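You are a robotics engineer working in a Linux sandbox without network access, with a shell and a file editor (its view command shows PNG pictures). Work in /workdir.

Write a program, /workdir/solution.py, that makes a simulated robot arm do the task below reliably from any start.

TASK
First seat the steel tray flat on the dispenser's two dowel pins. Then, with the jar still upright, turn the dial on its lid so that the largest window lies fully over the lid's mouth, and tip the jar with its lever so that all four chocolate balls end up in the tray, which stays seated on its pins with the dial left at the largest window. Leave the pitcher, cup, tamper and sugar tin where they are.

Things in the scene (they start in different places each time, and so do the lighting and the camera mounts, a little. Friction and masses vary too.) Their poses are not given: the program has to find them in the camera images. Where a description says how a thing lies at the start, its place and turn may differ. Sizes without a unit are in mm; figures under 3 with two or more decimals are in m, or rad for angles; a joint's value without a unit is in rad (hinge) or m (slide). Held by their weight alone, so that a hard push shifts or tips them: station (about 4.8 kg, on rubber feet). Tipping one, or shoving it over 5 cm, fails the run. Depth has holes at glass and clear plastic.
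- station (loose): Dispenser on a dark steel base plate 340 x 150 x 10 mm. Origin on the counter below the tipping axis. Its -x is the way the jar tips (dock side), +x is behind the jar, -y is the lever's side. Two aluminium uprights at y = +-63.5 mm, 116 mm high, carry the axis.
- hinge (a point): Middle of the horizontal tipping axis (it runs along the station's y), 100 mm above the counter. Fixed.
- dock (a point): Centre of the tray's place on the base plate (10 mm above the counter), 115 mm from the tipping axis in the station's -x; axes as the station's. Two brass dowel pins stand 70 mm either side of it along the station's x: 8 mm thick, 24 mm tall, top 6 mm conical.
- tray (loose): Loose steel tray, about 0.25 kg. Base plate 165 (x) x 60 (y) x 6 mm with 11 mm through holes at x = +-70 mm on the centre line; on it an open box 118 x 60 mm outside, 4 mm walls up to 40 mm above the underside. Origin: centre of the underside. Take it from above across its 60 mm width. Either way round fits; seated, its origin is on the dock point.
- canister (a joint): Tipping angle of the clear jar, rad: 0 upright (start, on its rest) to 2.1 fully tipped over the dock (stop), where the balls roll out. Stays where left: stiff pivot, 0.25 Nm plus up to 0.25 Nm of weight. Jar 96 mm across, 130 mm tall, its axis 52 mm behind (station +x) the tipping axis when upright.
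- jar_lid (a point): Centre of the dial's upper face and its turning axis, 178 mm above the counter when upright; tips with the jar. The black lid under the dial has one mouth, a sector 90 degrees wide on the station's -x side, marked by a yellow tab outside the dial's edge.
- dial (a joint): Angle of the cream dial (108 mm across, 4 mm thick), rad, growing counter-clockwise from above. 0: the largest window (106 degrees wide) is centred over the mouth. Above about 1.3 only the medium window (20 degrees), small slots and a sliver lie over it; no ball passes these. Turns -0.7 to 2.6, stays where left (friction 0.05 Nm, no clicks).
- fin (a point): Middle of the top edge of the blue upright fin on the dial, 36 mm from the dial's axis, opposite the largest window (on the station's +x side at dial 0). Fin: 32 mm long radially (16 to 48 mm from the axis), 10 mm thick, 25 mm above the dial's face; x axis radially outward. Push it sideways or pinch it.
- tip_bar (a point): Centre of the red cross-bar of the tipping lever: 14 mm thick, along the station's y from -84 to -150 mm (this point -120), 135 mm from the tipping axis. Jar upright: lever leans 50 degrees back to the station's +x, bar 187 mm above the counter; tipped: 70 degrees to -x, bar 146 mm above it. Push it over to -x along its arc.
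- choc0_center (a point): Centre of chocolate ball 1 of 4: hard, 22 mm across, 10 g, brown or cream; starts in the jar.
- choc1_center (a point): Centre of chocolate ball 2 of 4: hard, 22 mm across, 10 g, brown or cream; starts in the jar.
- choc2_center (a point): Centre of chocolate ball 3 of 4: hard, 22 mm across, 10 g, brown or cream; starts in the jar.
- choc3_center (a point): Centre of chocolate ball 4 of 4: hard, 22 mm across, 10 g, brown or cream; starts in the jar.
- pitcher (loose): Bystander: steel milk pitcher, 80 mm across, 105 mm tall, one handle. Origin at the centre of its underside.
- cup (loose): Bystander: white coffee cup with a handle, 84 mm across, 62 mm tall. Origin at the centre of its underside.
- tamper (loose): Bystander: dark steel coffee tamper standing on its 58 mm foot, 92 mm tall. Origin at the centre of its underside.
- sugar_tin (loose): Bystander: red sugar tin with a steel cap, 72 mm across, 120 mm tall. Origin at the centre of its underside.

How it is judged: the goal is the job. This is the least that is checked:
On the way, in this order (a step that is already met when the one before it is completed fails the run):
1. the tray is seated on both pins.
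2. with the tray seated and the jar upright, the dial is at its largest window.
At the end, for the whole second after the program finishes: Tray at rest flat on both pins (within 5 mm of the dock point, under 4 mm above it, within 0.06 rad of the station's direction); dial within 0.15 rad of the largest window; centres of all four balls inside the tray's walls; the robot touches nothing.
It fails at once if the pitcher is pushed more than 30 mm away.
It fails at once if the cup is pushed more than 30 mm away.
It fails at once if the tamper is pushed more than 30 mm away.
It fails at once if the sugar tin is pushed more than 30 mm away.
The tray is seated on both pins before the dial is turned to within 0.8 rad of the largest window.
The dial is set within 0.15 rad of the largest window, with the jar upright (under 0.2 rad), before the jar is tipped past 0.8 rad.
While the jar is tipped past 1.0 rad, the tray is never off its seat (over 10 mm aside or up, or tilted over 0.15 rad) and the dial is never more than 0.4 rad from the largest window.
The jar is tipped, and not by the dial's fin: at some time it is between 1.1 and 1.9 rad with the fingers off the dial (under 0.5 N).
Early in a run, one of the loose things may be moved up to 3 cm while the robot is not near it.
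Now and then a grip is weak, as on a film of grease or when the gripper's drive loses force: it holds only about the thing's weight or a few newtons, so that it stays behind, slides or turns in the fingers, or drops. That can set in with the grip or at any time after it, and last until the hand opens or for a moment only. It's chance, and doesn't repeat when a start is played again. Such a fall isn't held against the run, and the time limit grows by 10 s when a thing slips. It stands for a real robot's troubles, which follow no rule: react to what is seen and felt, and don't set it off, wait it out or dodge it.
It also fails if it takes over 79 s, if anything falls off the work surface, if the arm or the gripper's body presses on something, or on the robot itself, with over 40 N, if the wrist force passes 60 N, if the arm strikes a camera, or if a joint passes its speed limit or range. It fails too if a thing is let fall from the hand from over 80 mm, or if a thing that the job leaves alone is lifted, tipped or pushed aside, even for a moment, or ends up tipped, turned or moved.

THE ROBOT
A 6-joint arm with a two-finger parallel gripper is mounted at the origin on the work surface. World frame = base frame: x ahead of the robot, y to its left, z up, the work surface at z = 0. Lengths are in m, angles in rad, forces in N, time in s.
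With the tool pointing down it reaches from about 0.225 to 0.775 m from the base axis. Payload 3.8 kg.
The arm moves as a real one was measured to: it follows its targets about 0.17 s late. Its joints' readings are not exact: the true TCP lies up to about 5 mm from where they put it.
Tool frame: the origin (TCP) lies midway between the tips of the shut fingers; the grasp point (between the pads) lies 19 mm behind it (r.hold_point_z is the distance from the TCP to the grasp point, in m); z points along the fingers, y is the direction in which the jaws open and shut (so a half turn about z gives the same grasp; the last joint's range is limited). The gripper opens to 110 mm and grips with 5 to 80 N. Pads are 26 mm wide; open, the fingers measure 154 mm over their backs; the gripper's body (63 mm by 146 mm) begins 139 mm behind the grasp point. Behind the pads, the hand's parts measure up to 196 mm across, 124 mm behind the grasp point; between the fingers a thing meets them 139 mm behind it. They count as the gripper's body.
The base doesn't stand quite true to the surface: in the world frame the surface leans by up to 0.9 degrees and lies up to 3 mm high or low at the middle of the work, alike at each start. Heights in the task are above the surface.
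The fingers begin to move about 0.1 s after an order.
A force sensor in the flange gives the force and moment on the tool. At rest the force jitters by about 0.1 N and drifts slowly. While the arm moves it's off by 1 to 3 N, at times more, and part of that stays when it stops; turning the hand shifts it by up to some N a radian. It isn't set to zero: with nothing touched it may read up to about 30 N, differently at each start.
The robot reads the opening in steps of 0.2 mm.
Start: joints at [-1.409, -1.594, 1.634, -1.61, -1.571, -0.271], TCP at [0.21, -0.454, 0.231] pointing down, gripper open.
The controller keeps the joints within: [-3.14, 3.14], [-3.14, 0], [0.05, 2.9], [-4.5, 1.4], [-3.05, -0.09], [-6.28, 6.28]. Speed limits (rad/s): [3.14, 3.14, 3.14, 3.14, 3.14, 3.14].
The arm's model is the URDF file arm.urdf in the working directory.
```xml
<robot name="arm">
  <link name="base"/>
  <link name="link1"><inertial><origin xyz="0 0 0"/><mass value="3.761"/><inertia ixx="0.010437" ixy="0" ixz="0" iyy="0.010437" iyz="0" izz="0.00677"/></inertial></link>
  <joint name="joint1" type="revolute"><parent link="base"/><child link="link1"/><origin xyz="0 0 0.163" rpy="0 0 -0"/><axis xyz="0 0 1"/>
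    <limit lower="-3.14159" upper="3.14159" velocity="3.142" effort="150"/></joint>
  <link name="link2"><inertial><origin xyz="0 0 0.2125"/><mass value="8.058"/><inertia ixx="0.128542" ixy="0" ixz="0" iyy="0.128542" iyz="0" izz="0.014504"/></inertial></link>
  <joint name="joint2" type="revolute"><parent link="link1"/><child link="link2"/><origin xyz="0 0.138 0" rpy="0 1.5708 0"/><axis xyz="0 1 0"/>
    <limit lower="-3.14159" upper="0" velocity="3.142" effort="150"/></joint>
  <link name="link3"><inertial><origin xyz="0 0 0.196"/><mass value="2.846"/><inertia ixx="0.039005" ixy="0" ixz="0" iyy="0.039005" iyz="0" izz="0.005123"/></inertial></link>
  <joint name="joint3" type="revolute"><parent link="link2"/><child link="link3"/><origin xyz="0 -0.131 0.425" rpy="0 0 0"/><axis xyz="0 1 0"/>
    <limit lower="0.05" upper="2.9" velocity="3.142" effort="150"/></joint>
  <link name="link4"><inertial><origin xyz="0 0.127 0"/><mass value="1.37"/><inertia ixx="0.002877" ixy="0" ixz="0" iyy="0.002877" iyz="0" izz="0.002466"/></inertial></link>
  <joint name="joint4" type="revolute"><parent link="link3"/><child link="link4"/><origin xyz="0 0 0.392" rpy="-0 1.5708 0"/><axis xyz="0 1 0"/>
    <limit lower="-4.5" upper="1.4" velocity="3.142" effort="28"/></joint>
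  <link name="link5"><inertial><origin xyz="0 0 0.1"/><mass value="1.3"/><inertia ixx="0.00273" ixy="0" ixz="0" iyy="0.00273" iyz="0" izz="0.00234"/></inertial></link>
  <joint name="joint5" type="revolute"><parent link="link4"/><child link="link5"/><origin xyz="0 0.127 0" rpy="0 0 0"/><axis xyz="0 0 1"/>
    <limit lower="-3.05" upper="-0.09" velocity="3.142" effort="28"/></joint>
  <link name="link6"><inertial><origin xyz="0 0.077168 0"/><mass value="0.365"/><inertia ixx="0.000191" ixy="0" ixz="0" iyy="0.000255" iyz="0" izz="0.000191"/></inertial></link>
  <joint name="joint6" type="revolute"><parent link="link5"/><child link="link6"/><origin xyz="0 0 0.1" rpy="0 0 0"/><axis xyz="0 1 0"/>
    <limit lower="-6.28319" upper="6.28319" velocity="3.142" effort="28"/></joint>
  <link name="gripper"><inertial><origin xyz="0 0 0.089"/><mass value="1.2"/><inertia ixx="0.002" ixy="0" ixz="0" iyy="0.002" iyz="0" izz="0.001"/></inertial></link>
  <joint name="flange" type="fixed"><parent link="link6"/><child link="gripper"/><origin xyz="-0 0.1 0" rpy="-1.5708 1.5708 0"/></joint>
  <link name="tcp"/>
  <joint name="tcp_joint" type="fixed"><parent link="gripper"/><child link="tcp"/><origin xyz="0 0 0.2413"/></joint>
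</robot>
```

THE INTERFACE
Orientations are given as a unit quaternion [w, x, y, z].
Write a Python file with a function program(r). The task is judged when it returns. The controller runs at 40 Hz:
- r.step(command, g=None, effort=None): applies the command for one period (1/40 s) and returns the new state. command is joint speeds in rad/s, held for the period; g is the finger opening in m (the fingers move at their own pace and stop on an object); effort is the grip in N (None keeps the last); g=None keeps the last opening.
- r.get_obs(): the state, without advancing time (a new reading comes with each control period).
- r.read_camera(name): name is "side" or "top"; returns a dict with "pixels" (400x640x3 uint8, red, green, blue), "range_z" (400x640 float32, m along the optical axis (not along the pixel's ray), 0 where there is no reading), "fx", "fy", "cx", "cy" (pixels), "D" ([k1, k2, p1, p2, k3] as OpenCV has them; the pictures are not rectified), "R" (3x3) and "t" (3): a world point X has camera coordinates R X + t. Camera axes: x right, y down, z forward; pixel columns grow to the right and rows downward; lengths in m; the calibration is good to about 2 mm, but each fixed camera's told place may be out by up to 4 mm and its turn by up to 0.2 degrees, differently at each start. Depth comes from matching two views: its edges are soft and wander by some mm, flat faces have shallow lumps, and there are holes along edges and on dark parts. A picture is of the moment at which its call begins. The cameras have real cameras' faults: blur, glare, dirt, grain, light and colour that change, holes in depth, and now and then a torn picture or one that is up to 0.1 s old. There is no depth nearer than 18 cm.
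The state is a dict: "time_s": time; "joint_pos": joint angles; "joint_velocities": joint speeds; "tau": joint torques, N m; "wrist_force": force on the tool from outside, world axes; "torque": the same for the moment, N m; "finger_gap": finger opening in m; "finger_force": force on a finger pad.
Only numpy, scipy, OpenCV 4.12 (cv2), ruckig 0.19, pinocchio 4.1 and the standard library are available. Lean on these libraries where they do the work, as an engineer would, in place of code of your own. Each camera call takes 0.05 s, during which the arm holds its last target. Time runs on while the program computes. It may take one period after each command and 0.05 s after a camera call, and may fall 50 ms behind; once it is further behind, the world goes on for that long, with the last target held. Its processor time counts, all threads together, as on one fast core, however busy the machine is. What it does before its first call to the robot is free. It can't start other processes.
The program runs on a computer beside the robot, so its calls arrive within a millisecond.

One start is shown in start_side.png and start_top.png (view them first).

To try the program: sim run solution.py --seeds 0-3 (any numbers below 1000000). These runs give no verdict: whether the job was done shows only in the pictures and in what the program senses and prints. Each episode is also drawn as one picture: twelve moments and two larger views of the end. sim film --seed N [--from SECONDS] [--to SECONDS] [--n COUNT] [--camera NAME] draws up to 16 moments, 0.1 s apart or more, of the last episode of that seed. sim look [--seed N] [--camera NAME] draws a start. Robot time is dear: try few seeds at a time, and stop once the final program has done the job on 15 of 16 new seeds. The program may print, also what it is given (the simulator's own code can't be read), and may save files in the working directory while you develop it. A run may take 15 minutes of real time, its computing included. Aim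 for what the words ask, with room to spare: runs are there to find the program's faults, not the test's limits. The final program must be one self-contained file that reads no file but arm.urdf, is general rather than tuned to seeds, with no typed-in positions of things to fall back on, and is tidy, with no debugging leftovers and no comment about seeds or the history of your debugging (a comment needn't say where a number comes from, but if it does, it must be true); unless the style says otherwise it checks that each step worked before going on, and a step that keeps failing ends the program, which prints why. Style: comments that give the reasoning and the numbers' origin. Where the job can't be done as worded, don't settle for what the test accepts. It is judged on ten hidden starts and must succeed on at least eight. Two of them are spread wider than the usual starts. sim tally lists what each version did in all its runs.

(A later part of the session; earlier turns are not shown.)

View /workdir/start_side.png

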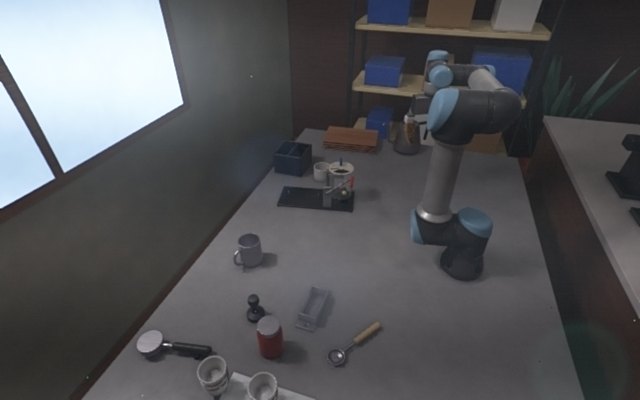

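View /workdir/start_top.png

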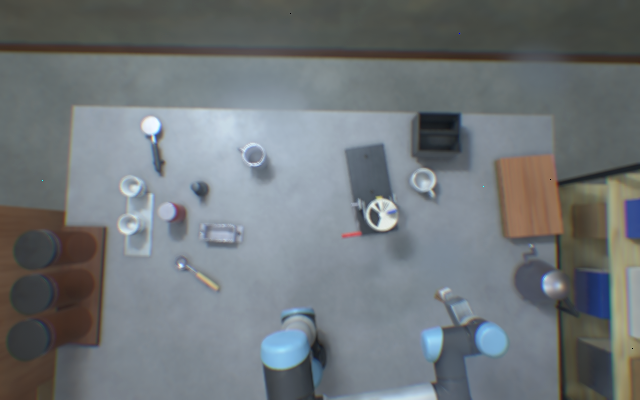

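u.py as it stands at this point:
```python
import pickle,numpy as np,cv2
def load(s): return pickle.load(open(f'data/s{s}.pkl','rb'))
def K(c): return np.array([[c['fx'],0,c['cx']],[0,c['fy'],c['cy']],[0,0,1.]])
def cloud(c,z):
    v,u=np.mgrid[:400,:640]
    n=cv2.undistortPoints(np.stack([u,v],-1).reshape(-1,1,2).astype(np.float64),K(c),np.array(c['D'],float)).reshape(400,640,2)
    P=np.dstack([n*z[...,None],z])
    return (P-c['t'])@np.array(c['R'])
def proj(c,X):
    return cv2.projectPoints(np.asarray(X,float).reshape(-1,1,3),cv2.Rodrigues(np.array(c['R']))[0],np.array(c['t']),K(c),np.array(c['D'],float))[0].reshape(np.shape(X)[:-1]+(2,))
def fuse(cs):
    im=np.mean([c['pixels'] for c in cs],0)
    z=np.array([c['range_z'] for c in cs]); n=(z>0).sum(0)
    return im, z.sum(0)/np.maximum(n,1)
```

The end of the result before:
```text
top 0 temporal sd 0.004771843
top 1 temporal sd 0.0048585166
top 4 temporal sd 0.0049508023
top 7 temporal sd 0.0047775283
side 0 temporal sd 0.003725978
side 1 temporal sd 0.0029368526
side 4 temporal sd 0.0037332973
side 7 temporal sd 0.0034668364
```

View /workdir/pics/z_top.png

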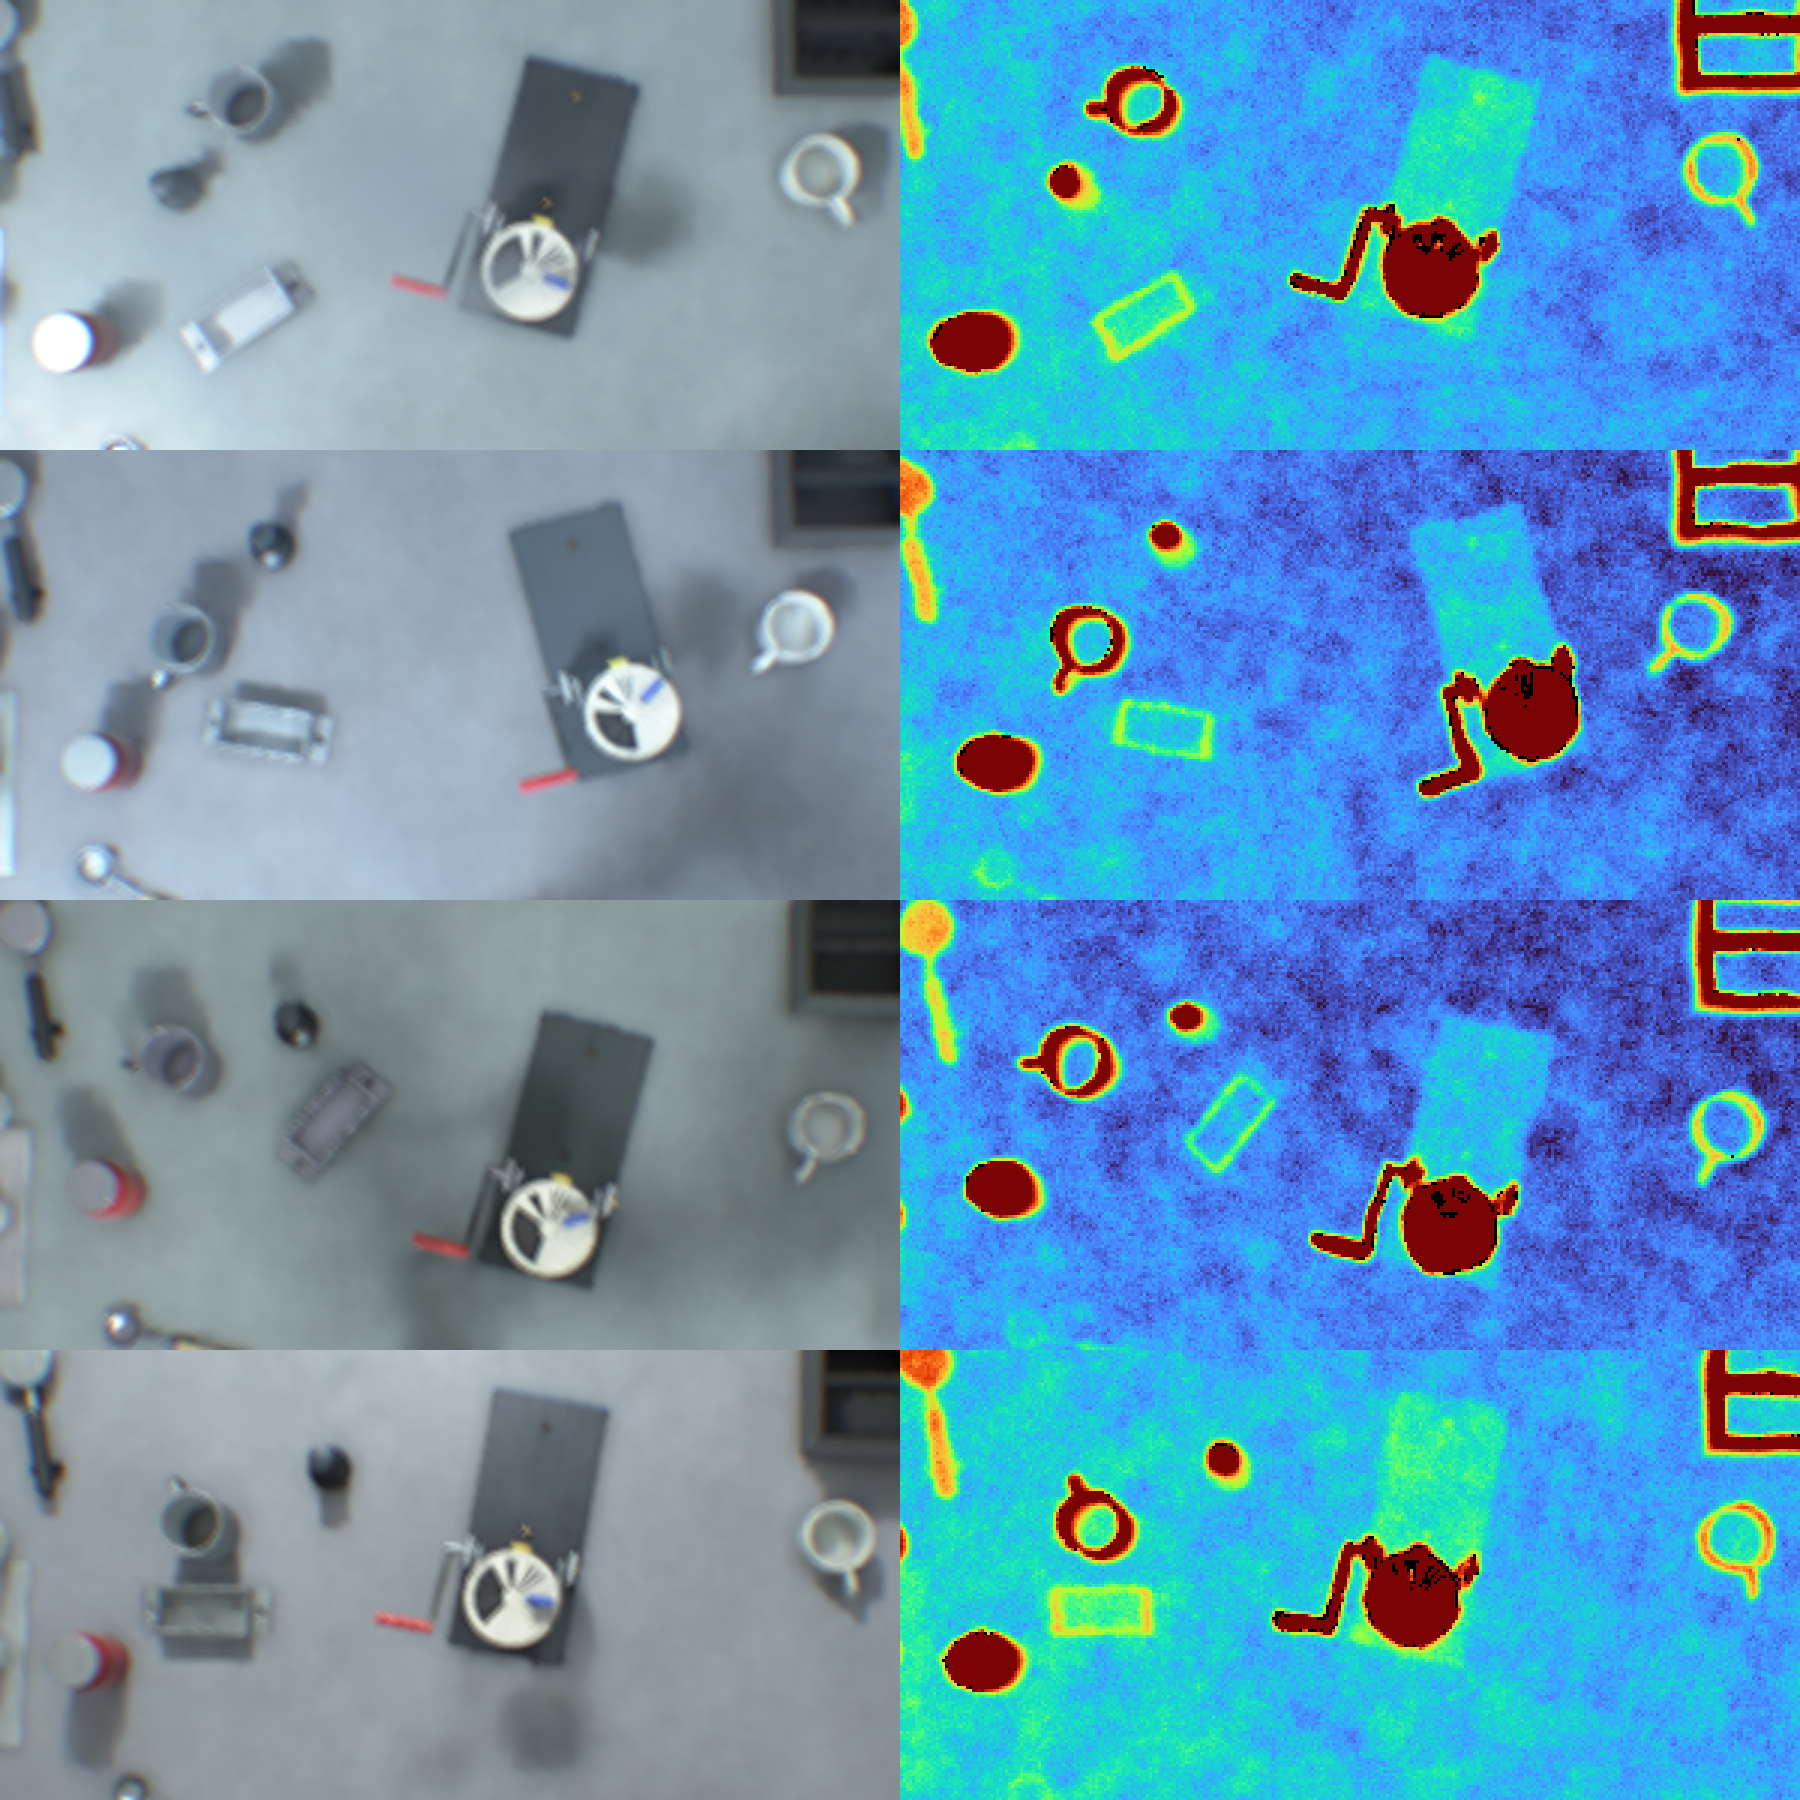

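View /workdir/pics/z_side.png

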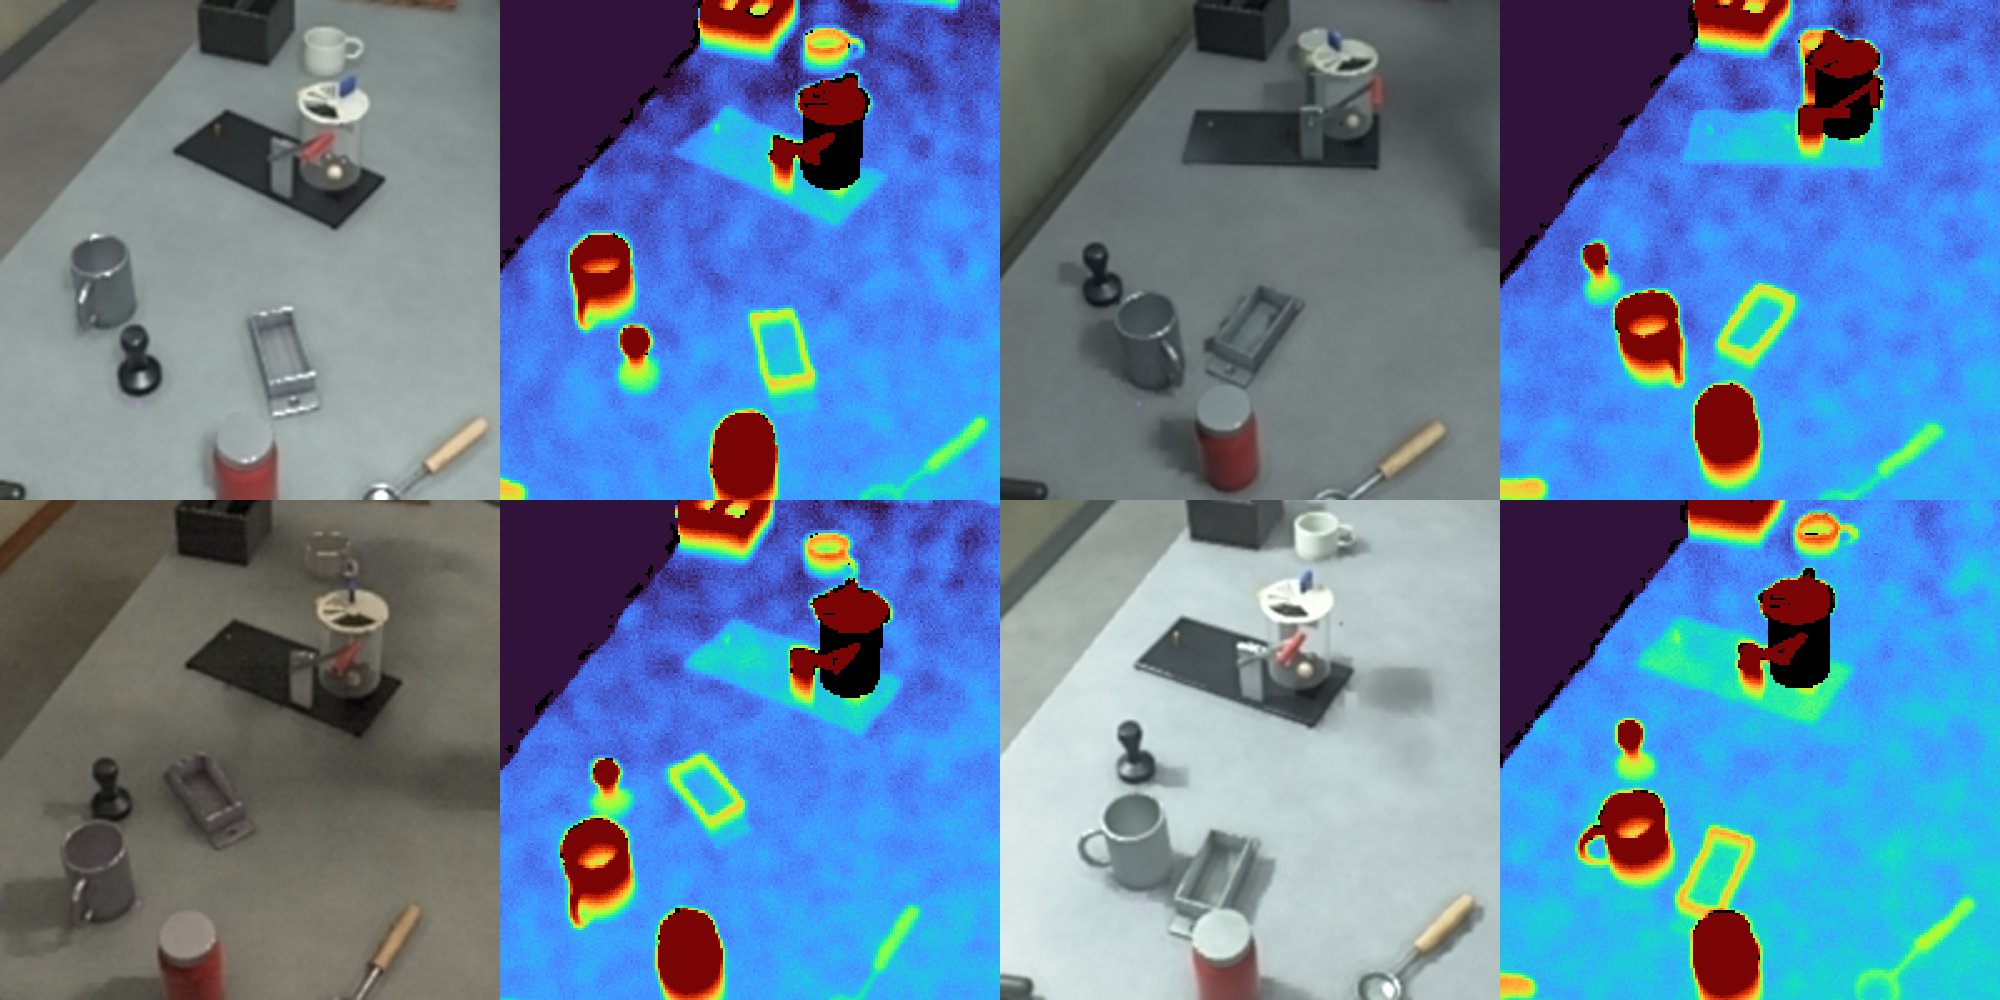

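```bash
cd /workdir; cat > t1.py <<'E'
import numpy as np, pinocchio as pin, pickle, cv2
from scipy.spatial.transform import Rotation as Ro
M=pin.buildModelFromUrdf('arm.urdf'); Dt=M.createData(); F=M.getFrameId('tcp')
def fk(q):
    pin.framesForwardKinematics(M,Dt,q); return Dt.oMf[F].copy()
def ik(p,R,q):
    q=q.copy()
    for i in range(30):
        T=fk(q); e=np.r_[p-T.translation,pin.log3(R@T.rotation.T)]
        if np.abs(e).max()<1e-7:break
        J=pin.computeFrameJacobian(M,Dt,q,F,pin.LOCAL_WORLD_ALIGNED)
        q+=np.clip(np.linalg.solve(J,e),-.3,.3)
    return q
def down(y): return Ro.from_euler('z',y).as_matrix()@np.diag([1,-1,-1.])
def program(r):
    o=r.get_obs(); q=o['joint_pos'].copy(); log=[]; print(fk(q), r.hold_point_z)
    def step(qn,g=None,e=None):
        nonlocal q,o
        o=r.step((qn-q)*40,g,e); q=qn.copy(); log.append((o,q.copy())); return o
    def mv(qn,T,g=None):
        q0=q.copy(); n=int(T*40)
        for i in range(1,n+1):
            s=i/n; s=s**3*(10-15*s+6*s*s); step(q0+(qn-q0)*s,g)
        for i in range(16): step(qn)
    mv(ik(np.array([.25,-.4,.35]),down(0),q),1.2)
    qq=q.copy(); qq[0]+=2.0; mv(qq,2)
    mv(ik(np.array([.28,.6,.45]),down(np.pi/2),q),1.5)
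    ims=[]
    for g in (.11,.075,.03,0):
        mv(q,.4,g); ims.append(r.read_camera('side')); print(o['finger_gap'])
    mv(ik(np.array([.28,.6,.45]),down(0),q),1.2); ims.append(r.read_camera('side'))
    mv(ik(np.array([.28,.1,.3]),down(0),q),1.5)
    mv(ik(np.array([.28,.1,.02]),down(0),q),1.5)
    p=np.array([.28,.1,.02]); f0=o['wrist_force']; k=len(log)
    while p[2]>-.015:
        p[2]-=.005/40; step(ik(p,down(0),q))
        if o['wrist_force'][2]-f0[2]>4: break
    for i in range(20): step(q)
    for oo,qc in log[-36:]: print(round(oo['time_s'],3),np.round(fk(qc).translation[2]*1e3,2),np.round(fk(oo['joint_pos']).translation[2]*1e3,2),np.round(oo['wrist_force']-f0,2))
    mv(ik(np.array([.28,.1,.05]),down(0),q),.5)
    pickle.dump((log,ims),open('data/t1.pkl','wb'))
E
sim run t1.py --seeds 0; cat > v3.py <<'E'
from u import *
from t1 import fk
log,ims=pickle.load(open('data/t1.pkl','rb'))
u,v=proj(ims[0],[[.28,.6,.55]])[0].astype(int)
cv2.imwrite('pics/g.png',np.hstack([cv2.resize(c['pixels'][max(v-110,0):v+70,u-60:u+60,::-1],None,fx=3,fy=3,interpolation=cv2.INTER_CUBIC) for c in ims]))
for i in range(0,330,6):
    o,q=log[i]; print(round(o['time_s'],2),np.round((fk(o['joint_pos']).translation-fk(q).translation)*1e3,2),np.round(o['wrist_force'],1),np.round(o['torque'],3),round(o['finger_gap'],4))
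E
python3 v3.py
```

View /workdir/pics/g.png

```text
seed 0: stopped at 11.97 s: the arm or the gripper's body pressed on something with over 40 N (11.97 s)
  peaks (forces smoothed over 0.04 s; joint_speed as a share of its limit): {'wrist_N': 46.98, 'joint_speed': 0.97}
  printed:
      R =
      -0.419411    0.907796  -2.811e-06
       0.907796    0.419411 1.64192e-05
    1.60843e-05 4.33459e-06          -1
      p =  0.20971 -0.45389 0.231093
     0.0189
    0.11
    0.075
    0.030000000000000002
    0.0004
seed 0 drawn, picture: /workdir/pics/film_9_0.png
1 run
Traceback (most recent call last):
  File "/workdir/v3.py", line 3, in <module>
    log,ims=pickle.load(open('data/t1.pkl','rb'))
                        ~~~~^^^^^^^^^^^^^^^^^^^^
FileNotFoundError: [Errno 2] No such file or directory: 'data/t1.pkl'
```

```text
The path /workdir/pics/g.png does not exist. Please provide a valid path.
```

View /workdir/pics/film_9_0.png

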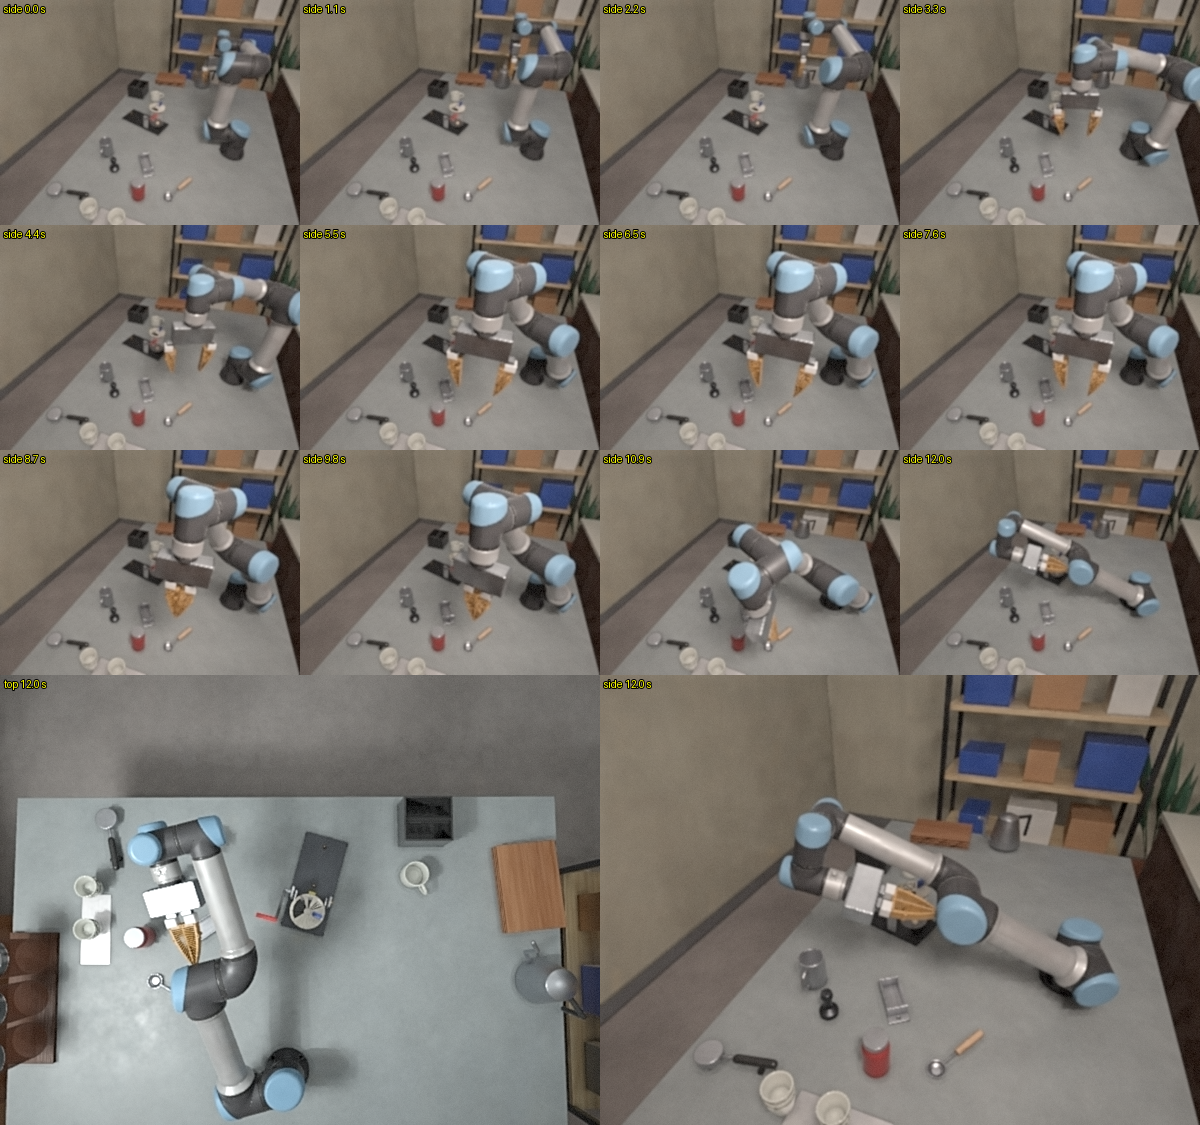

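```bash
cd /workdir; python3 - <<'E'
s=open('t1.py').read()
s=s.replace("q+=np.clip(np.linalg.solve(J,e),-.3,.3)","d=np.linalg.solve(J.T@J+1e-4*np.eye(6),J.T@e); q+=d*min(1,.15/np.abs(d).max())").replace("range(30)","range(100)")
s=s.replace("for g in (.11,.075,.03,0):","for g in (.075,0):").replace("    mv(ik(np.array([.28,.6,.45]),down(0),q),1.2); ims.append(r.read_camera('side'))\n","").replace("[.28,.1,.3]),down(0)","[.35,.1,.3]),down(np.pi/2)").replace("[.28,.1,","[.35,.1,").replace("down(0),q),1.5","down(np.pi/2),q),1.5").replace("ik(p,down(0)","ik(p,down(np.pi/2)").replace("down(0),q),.5","down(np.pi/2),q),.5").replace("down(0),q),1.2","down(1),q),1.2")
open('t1.py','w').write(s)
from t1 import *
q=np.array([-1.409, -1.594, 1.634, -1.61, -1.571, -0.271])
q=ik(np.array([.25,-.4,.35]),down(1),q);print(q);q[0]+=2
for p in([.28,.6,.45],[.35,.1,.3],[.35,.1,.02]): q=ik(np.array(p),down(np.pi/2),q);print(q)
E
sim run t1.py --seeds 0; python3 v3.py
```

View /workdir/pics/g.png

```text
[-1.30024264 -1.63122668  1.36250063 -1.30207488 -1.57079877  0.84134634]
[ 0.9288053  -0.89093103  0.07732693 -0.75917624 -1.57048081  2.49959826]
[-0.09869335 -1.92025915  1.71736595 -1.36790683 -1.57079668  1.4720993 ]
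[-0.09869325 -1.77849617  2.36687319 -2.15917704 -1.57079669  1.47209941]
seed 0: ran (17.17 s)
  peaks (forces smoothed over 0.04 s; joint_speed as a share of its limit): {'wrist_N': 13.71, 'joint_speed': 0.63}
  printed:
      R =
      -0.419411    0.907796  -2.811e-06
       0.907796    0.419411 1.64192e-05
    1.60843e-05 4.33459e-06          -1
      p =  0.20971 -0.45389 0.231093
     0.0189
    0.075
    0.0004
    14.1 6.5 7.31 [0.09 0.7  0.67]
    14.125 6.38 7.18 [0.21 0.7  0.16]
    14.15 6.25 7.05 [0.17 0.99 0.27]
    14.175 6.13 6.93 [0.19 0.78 0.3 ]
    14.2 6.0 6.81 [0.49 0.64 0.2 ]
    14.225 5.88 6.68 [0.3  0.89 0.29]
    14.25 5.75 6.56 [0.22 0.59 0.57]
    14.275 5.63 6.43 [0.29 0.43 0.34]
    14.3 5.5 6.3 [0.38 0.68 0.33]
    14.325 5.38 6.18 [0.48 0.59 0.09]
    14.35 5.25 6.06 [0.34 0.35 0.37]
    14.375 5.13 5.93 [0.22 0.4  0.58]
    14.4 5.0 5.81 [0.52 0.16 0.86]
    14.425 4.88 5.7 [0.02 0.25 1.93]
    14.45 4.75 5.6 [-0.57  0.18  3.3 ]
    14.475 4.63 5.51 [-0.72  0.22  4.64]
    14.5 4.63 5.41 [-1.3   0.62  6.06]
    14.525 4.63 5.33 [-1.93  0.33  7.69]
    14.55 4.63 5.26 [-2.45  0.37  8.74]
    14.575 4.63 5.19 [-2.63  0.29  9.95]
    14.6 4.63 5.14 [-2.92  0.66 10.67]
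    14.625 4.63 5.11 [-3.29  0.05 10.87]
    14.65 4.63 5.08 [-3.56  0.26 11.52]
    14.675 4.63 5.06 [-3.59  0.38 11.83]
    14.7 4.63 5.04 [-3.66  0.15 12.54]
    14.725 4.63 5.03 [-4.01  0.33 12.41]
    14.75 4.63 5.03 [-4.17  0.21 12.65]
    14.775 4.63 5.02 [-3.85  0.36 12.58]
    14.8 4.63 5.01 [-4.18  0.21 12.65]
    14.825 4.63 5.02 [-4.04  0.5  12.95]
    14.85 4.63 5.01 [-4.11  0.11 13.06]
    14.875 4.63 5.01 [-4.1   0.42 12.95]
    14.9 4.63 5.0 [-4.36  0.25 13.04]
    14.925 4.63 5.0 [-3.92  0.34 12.86]
    14.95 4.63 5.01 [-4.27  0.37 12.78]
    14.975 4.63 5.0 [-4.13  0.42 13.  ]
seed 0 drawn, picture: /workdir/pics/film_10_0.png
1 run
0.03 [ 0.   -0.01 -0.  ] [  4.6   8.2 -13.8] [ 0.299 -0.286 -0.078] 0.1104
0.17 [-1.07 -0.71 -2.75] [  4.2   8.6 -13.9] [ 0.299 -0.267 -0.06 ] 0.1104
0.33 [ -4.41  -3.35 -11.33] [  4.1   7.6 -14.5] [ 0.244 -0.238 -0.065] 0.1104
0.47 [ -8.01  -7.46 -21.39] [  5.9   7.5 -16. ] [ 0.236 -0.299 -0.063] 0.1104
0.62 [ -9.76 -11.73 -27.79] [  6.2   7.1 -15.1] [ 0.168 -0.352 -0.065] 0.1104
0.78 [ -8.93 -13.92 -27.66] [  7.4   6.2 -14. ] [ 0.133 -0.439 -0.082] 0.1104
0.93 [ -6.24 -12.16 -21.14] [ 10.4   4.5 -14.8] [ 0.116 -0.511 -0.104] 0.1104
1.07 [ -3.08  -7.01 -11.16] [ 10.6   4.  -13.8] [ 0.069 -0.516 -0.105] 0.1104
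1.23 [-0.8  -2.07 -3.03] [ 11.9   2.6 -13.9] [ 0.023 -0.519 -0.105] 0.1104
1.38 [-0.13 -0.39 -0.53] [ 11.3   2.5 -14.5] [-0.014 -0.482 -0.104] 0.1104
1.52 [-0.01 -0.09 -0.08] [ 11.1   2.5 -14.3] [-0.019 -0.479 -0.103] 0.1104
1.68 [-0.4  -0.26 -0.01] [ 11.2   2.6 -14.5] [-0.017 -0.473 -0.114] 0.1104
1.82 [-8.21 -5.3  -0.01] [ 11.1   2.  -14.2] [-0.09  -0.386 -0.117] 0.1104
1.98 [-26.22 -18.83  -0.06] [  9.8   1.4 -14.1] [-0.156 -0.252 -0.099] 0.1104
2.12 [-46.51 -41.43  -0.11] [  8.4   1.9 -14.5] [-0.245 -0.232 -0.11 ] 0.1104
2.27 [-58.2  -72.33  -0.16] [  9.5   3.  -13.6] [-0.277 -0.298 -0.089] 0.1104
2.42 [ -52.26 -106.01   -0.21] [  9.2   3.5 -15. ] [-0.238 -0.491 -0.094] 0.1104
2.58 [ -26.75 -131.65   -0.25] [  8.1   4.7 -13.5] [-0.08  -0.683 -0.078] 0.1104
2.73 [  10.21 -138.58   -0.26] [  8.2   8.1 -15.9] [ 0.201 -0.738 -0.074] 0.1104
2.88 [  43.8  -123.88   -0.24] [  5.3   8.7 -14.4] [ 0.535 -0.632 -0.06 ] 0.1104
3.02 [ 61.34 -94.54  -0.16] [  1.3   8.4 -12.4] [ 0.69  -0.32  -0.063] 0.1104
3.17 [ 5.905e+01 -6.186e+01 -6.000e-02] [ -2.6   9.1 -14.7] [ 0.741  0.012 -0.046] 0.1104
3.33 [ 4.220e+01 -3.426e+01  2.000e-02] [ -3.    7.  -14.6] [ 0.649  0.206 -0.045] 0.1104
3.48 [ 20.76 -14.66   0.08] [ -4.9   7.1 -14.4] [ 0.539  0.29  -0.041] 0.1104
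3.62 [ 5.53 -3.73  0.08] [ -4.9   5.5 -15. ] [ 0.41   0.209 -0.043] 0.1104
3.77 [ 0.99 -0.67  0.03] [ -4.2   5.4 -14.3] [ 0.335  0.1   -0.048] 0.1104
3.92 [ 0.17 -0.11  0.02] [ -4.2   5.3 -14.3] [ 0.325  0.077 -0.068] 0.1104
4.08 [-0.1  -0.28 -0.25] [ -4.2   5.5 -14.1] [ 0.325  0.082 -0.063] 0.1104
4.22 [-2.44 -5.21 -5.06] [ -3.8   4.7 -14.5] [ 0.269  0.096 -0.052] 0.1104
4.38 [ -6.94 -16.18 -14.72] [ -4.9   5.4 -15. ] [ 0.211  0.137 -0.051] 0.1104
4.53 [-10.02 -28.7  -22.73] [ -3.3   6.2 -15. ] [ 0.2    0.073 -0.044] 0.1104
4.67 [ -8.67 -37.76 -23.61] [ -1.8   6.1 -14.5] [ 0.276 -0.046 -0.047] 0.1104
4.83 [ -3.06 -39.82 -16.93] [  0.8   7.9 -14.7] [ 0.355 -0.192 -0.069] 0.1104
4.97 [  3.55 -34.47  -7.09] [  3.3   7.9 -14.1] [ 0.425 -0.291 -0.063] 0.1104
5.12 [  7.24 -24.51   0.36] [  4.1   8.3 -14.5] [ 0.425 -0.37  -0.064] 0.1104
5.28 [  6.49 -13.88   2.75] [  6.6   7.5 -14.3] [ 0.391 -0.359 -0.091] 0.1104
5.42 [ 3.14 -5.39  1.56] [  7.4   6.9 -14.3] [ 0.306 -0.358 -0.095] 0.1104
5.58 [ 0.73 -1.12  0.3 ] [  8.2   6.9 -14.4] [ 0.257 -0.399 -0.082] 0.1104
5.72 [ 0.13 -0.17  0.  ] [  8.5   6.2 -13.9] [ 0.216 -0.426 -0.098] 0.1104
5.88 [ 0.03 -0.03 -0.  ] [  8.4   6.3 -14.1] [ 0.215 -0.413 -0.072] 0.1104
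6.03 [ 0.01 -0.    0.01] [  8.6   6.6 -14.1] [ 0.201 -0.422 -0.078] 0.1074
6.17 [-0.01  0.    0.  ] [  8.5   6.5 -14.3] [ 0.205 -0.418 -0.081] 0.0772
6.33 [ 0.01 -0.    0.  ] [  8.5   6.2 -14.2] [ 0.205 -0.414 -0.077] 0.075
6.47 [ 0.   -0.    0.01] [  8.4   7.  -13.9] [ 0.197 -0.421 -0.09 ] 0.075
6.62 [ 0.   -0.    0.01] [  8.2   6.5 -14.1] [ 0.212 -0.42  -0.086] 0.075
6.83 [-0. -0. -0.] [  8.7   6.6 -14.1] [ 0.198 -0.421 -0.087] 0.075
6.97 [-0.02  0.    0.01] [  8.5   6.6 -14.3] [ 0.214 -0.42  -0.077] 0.0394
7.12 [ 0. -0.  0.] [  8.4   6.2 -14.3] [ 0.202 -0.417 -0.079] 0.0024
7.28 [-0.01 -0.    0.01] [  8.6   6.6 -14.5] [ 0.214 -0.409 -0.081] 0.0004
7.42 [-0.01  0.    0.01] [  8.4   6.6 -14.6] [ 0.208 -0.434 -0.076] 0.0004
7.62 [-0.03  0.02 -0.01] [  8.4   6.6 -14.6] [ 0.206 -0.445 -0.084] 0.0004
7.78 [-6.1   5.13 -1.33] [  8.    7.5 -14.4] [ 0.279 -0.321 -0.071] 0.0004
7.92 [-25.24  23.95  -4.94] [  6.3   8.9 -14.4] [ 0.455 -0.169 -0.093] 0.0004
8.07 [-43.35  54.44  -5.64] [  6.8  10.5 -14.7] [ 0.59  -0.191 -0.089] 0.0004
8.22 [-42.83  87.36   2.51] [  7.3   9.8 -12.6] [ 0.594 -0.386 -0.101] 0.0004
```

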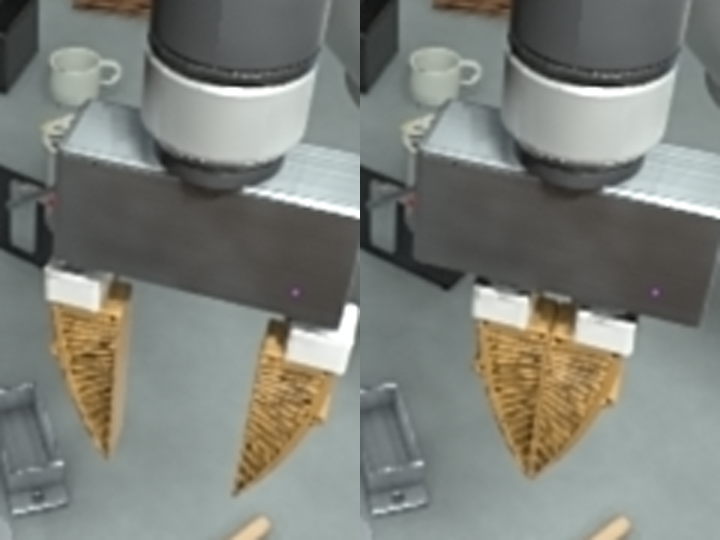

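```bash
cd /workdir; cat > v4.py <<'E'
from u import *
from scipy.optimize import least_squares
H={'top':[],'side':[]}
for s in range(8):
  d=load(s)
  for n in H:
    c=d[n][0]; im,z=fuse(d[n]); P=cloud(c,z)
    m=(z>0)&(P[...,0]>.15)&(P[...,0]<.78)&(abs(P[...,1])<.55)&(abs(P[...,2])<.03)
    p=P[m][::5]; A=np.c_[p[:,0]-.5,p[:,1],np.ones(len(p))]; k=np.ones(len(p),bool)
    for i in range(6):
        w=np.linalg.lstsq(A[k],p[k,2],rcond=None)[0]; e=p[:,2]-A@w; k=abs(e)<2.5*1.48*np.median(abs(e))
    print(s,n,np.round(w*1e3,1),round(e[k].std()*1e3,2),'at touch',round((w@[-.15,.1,1])*1e3,1))
    h=P[...,2]-(w[0]*(P[...,0]-.5)+w[1]*P[...,1]+w[2])
    if s<3:
      a=[cv2.applyColorMap(np.clip((cv2.GaussianBlur(h,(0,0),1)+.01)/.02*255,0,255).astype(np.uint8),cv2.COLORMAP_TURBO)]
      H[n].append(a[0])
cv2.imwrite('pics/l.png',np.hstack([np.vstack(H[n]) for n in H]))
d=load(0)
rows=[]
for n,(x0,y0) in(('top',(205,200)),('side',(285,265))):
  r=[]
  for c in d[n][:5]:
    h=cloud(c,c['range_z'])[...,2]
    r.append(cv2.resize(cv2.applyColorMap(np.clip((h[y0:y0+56,x0:x0+56]+.01)/.06*255,0,255).astype(np.uint8),cv2.COLORMAP_TURBO),None,fx=6,fy=6,interpolation=0))
  rows.append(np.hstack(r))
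cv2.imwrite('pics/l2.png',np.vstack(rows))
E
python3 v4.py
```

View /workdir/pics/l.png

View /workdir/pics/l2.png

```text
0 top [-6.4  9.   3. ] 2.94 at touch 4.8
0 side [-10.1   8.9  -3.2] 1.69 at touch -0.8
1 top [-7.6 10.5 -1.2] 3.15 at touch 1.0
1 side [-8.3  6.  -1.5] 1.7 at touch 0.4
2 top [-2.8  6.7  4.2] 3.05 at touch 5.3
2 side [-2.3  7.8  3.9] 1.82 at touch 5.0
3 top [-6.   5.2  7.5] 3.03 at touch 8.9
3 side [-5.5  3.8  3.3] 1.69 at touch 4.5
4 top [-7.9  6.5 -3. ] 3.18 at touch -1.2
4 side [-8.1  8.9 -2. ] 1.67 at touch 0.2
5 top [-4.4  7.  -0.3] 3.01 at touch 1.0
5 side [-6.5  9.1  1. ] 1.7 at touch 2.9
6 top [-6.7  4.1  1.2] 2.94 at touch 2.7
6 side [-3.7  6.1  2.4] 1.66 at touch 3.6
7 top [-3.1  6.9  6.1] 2.95 at touch 7.2
7 side [-7.   6.2  3.2] 1.68 at touch 4.9
```

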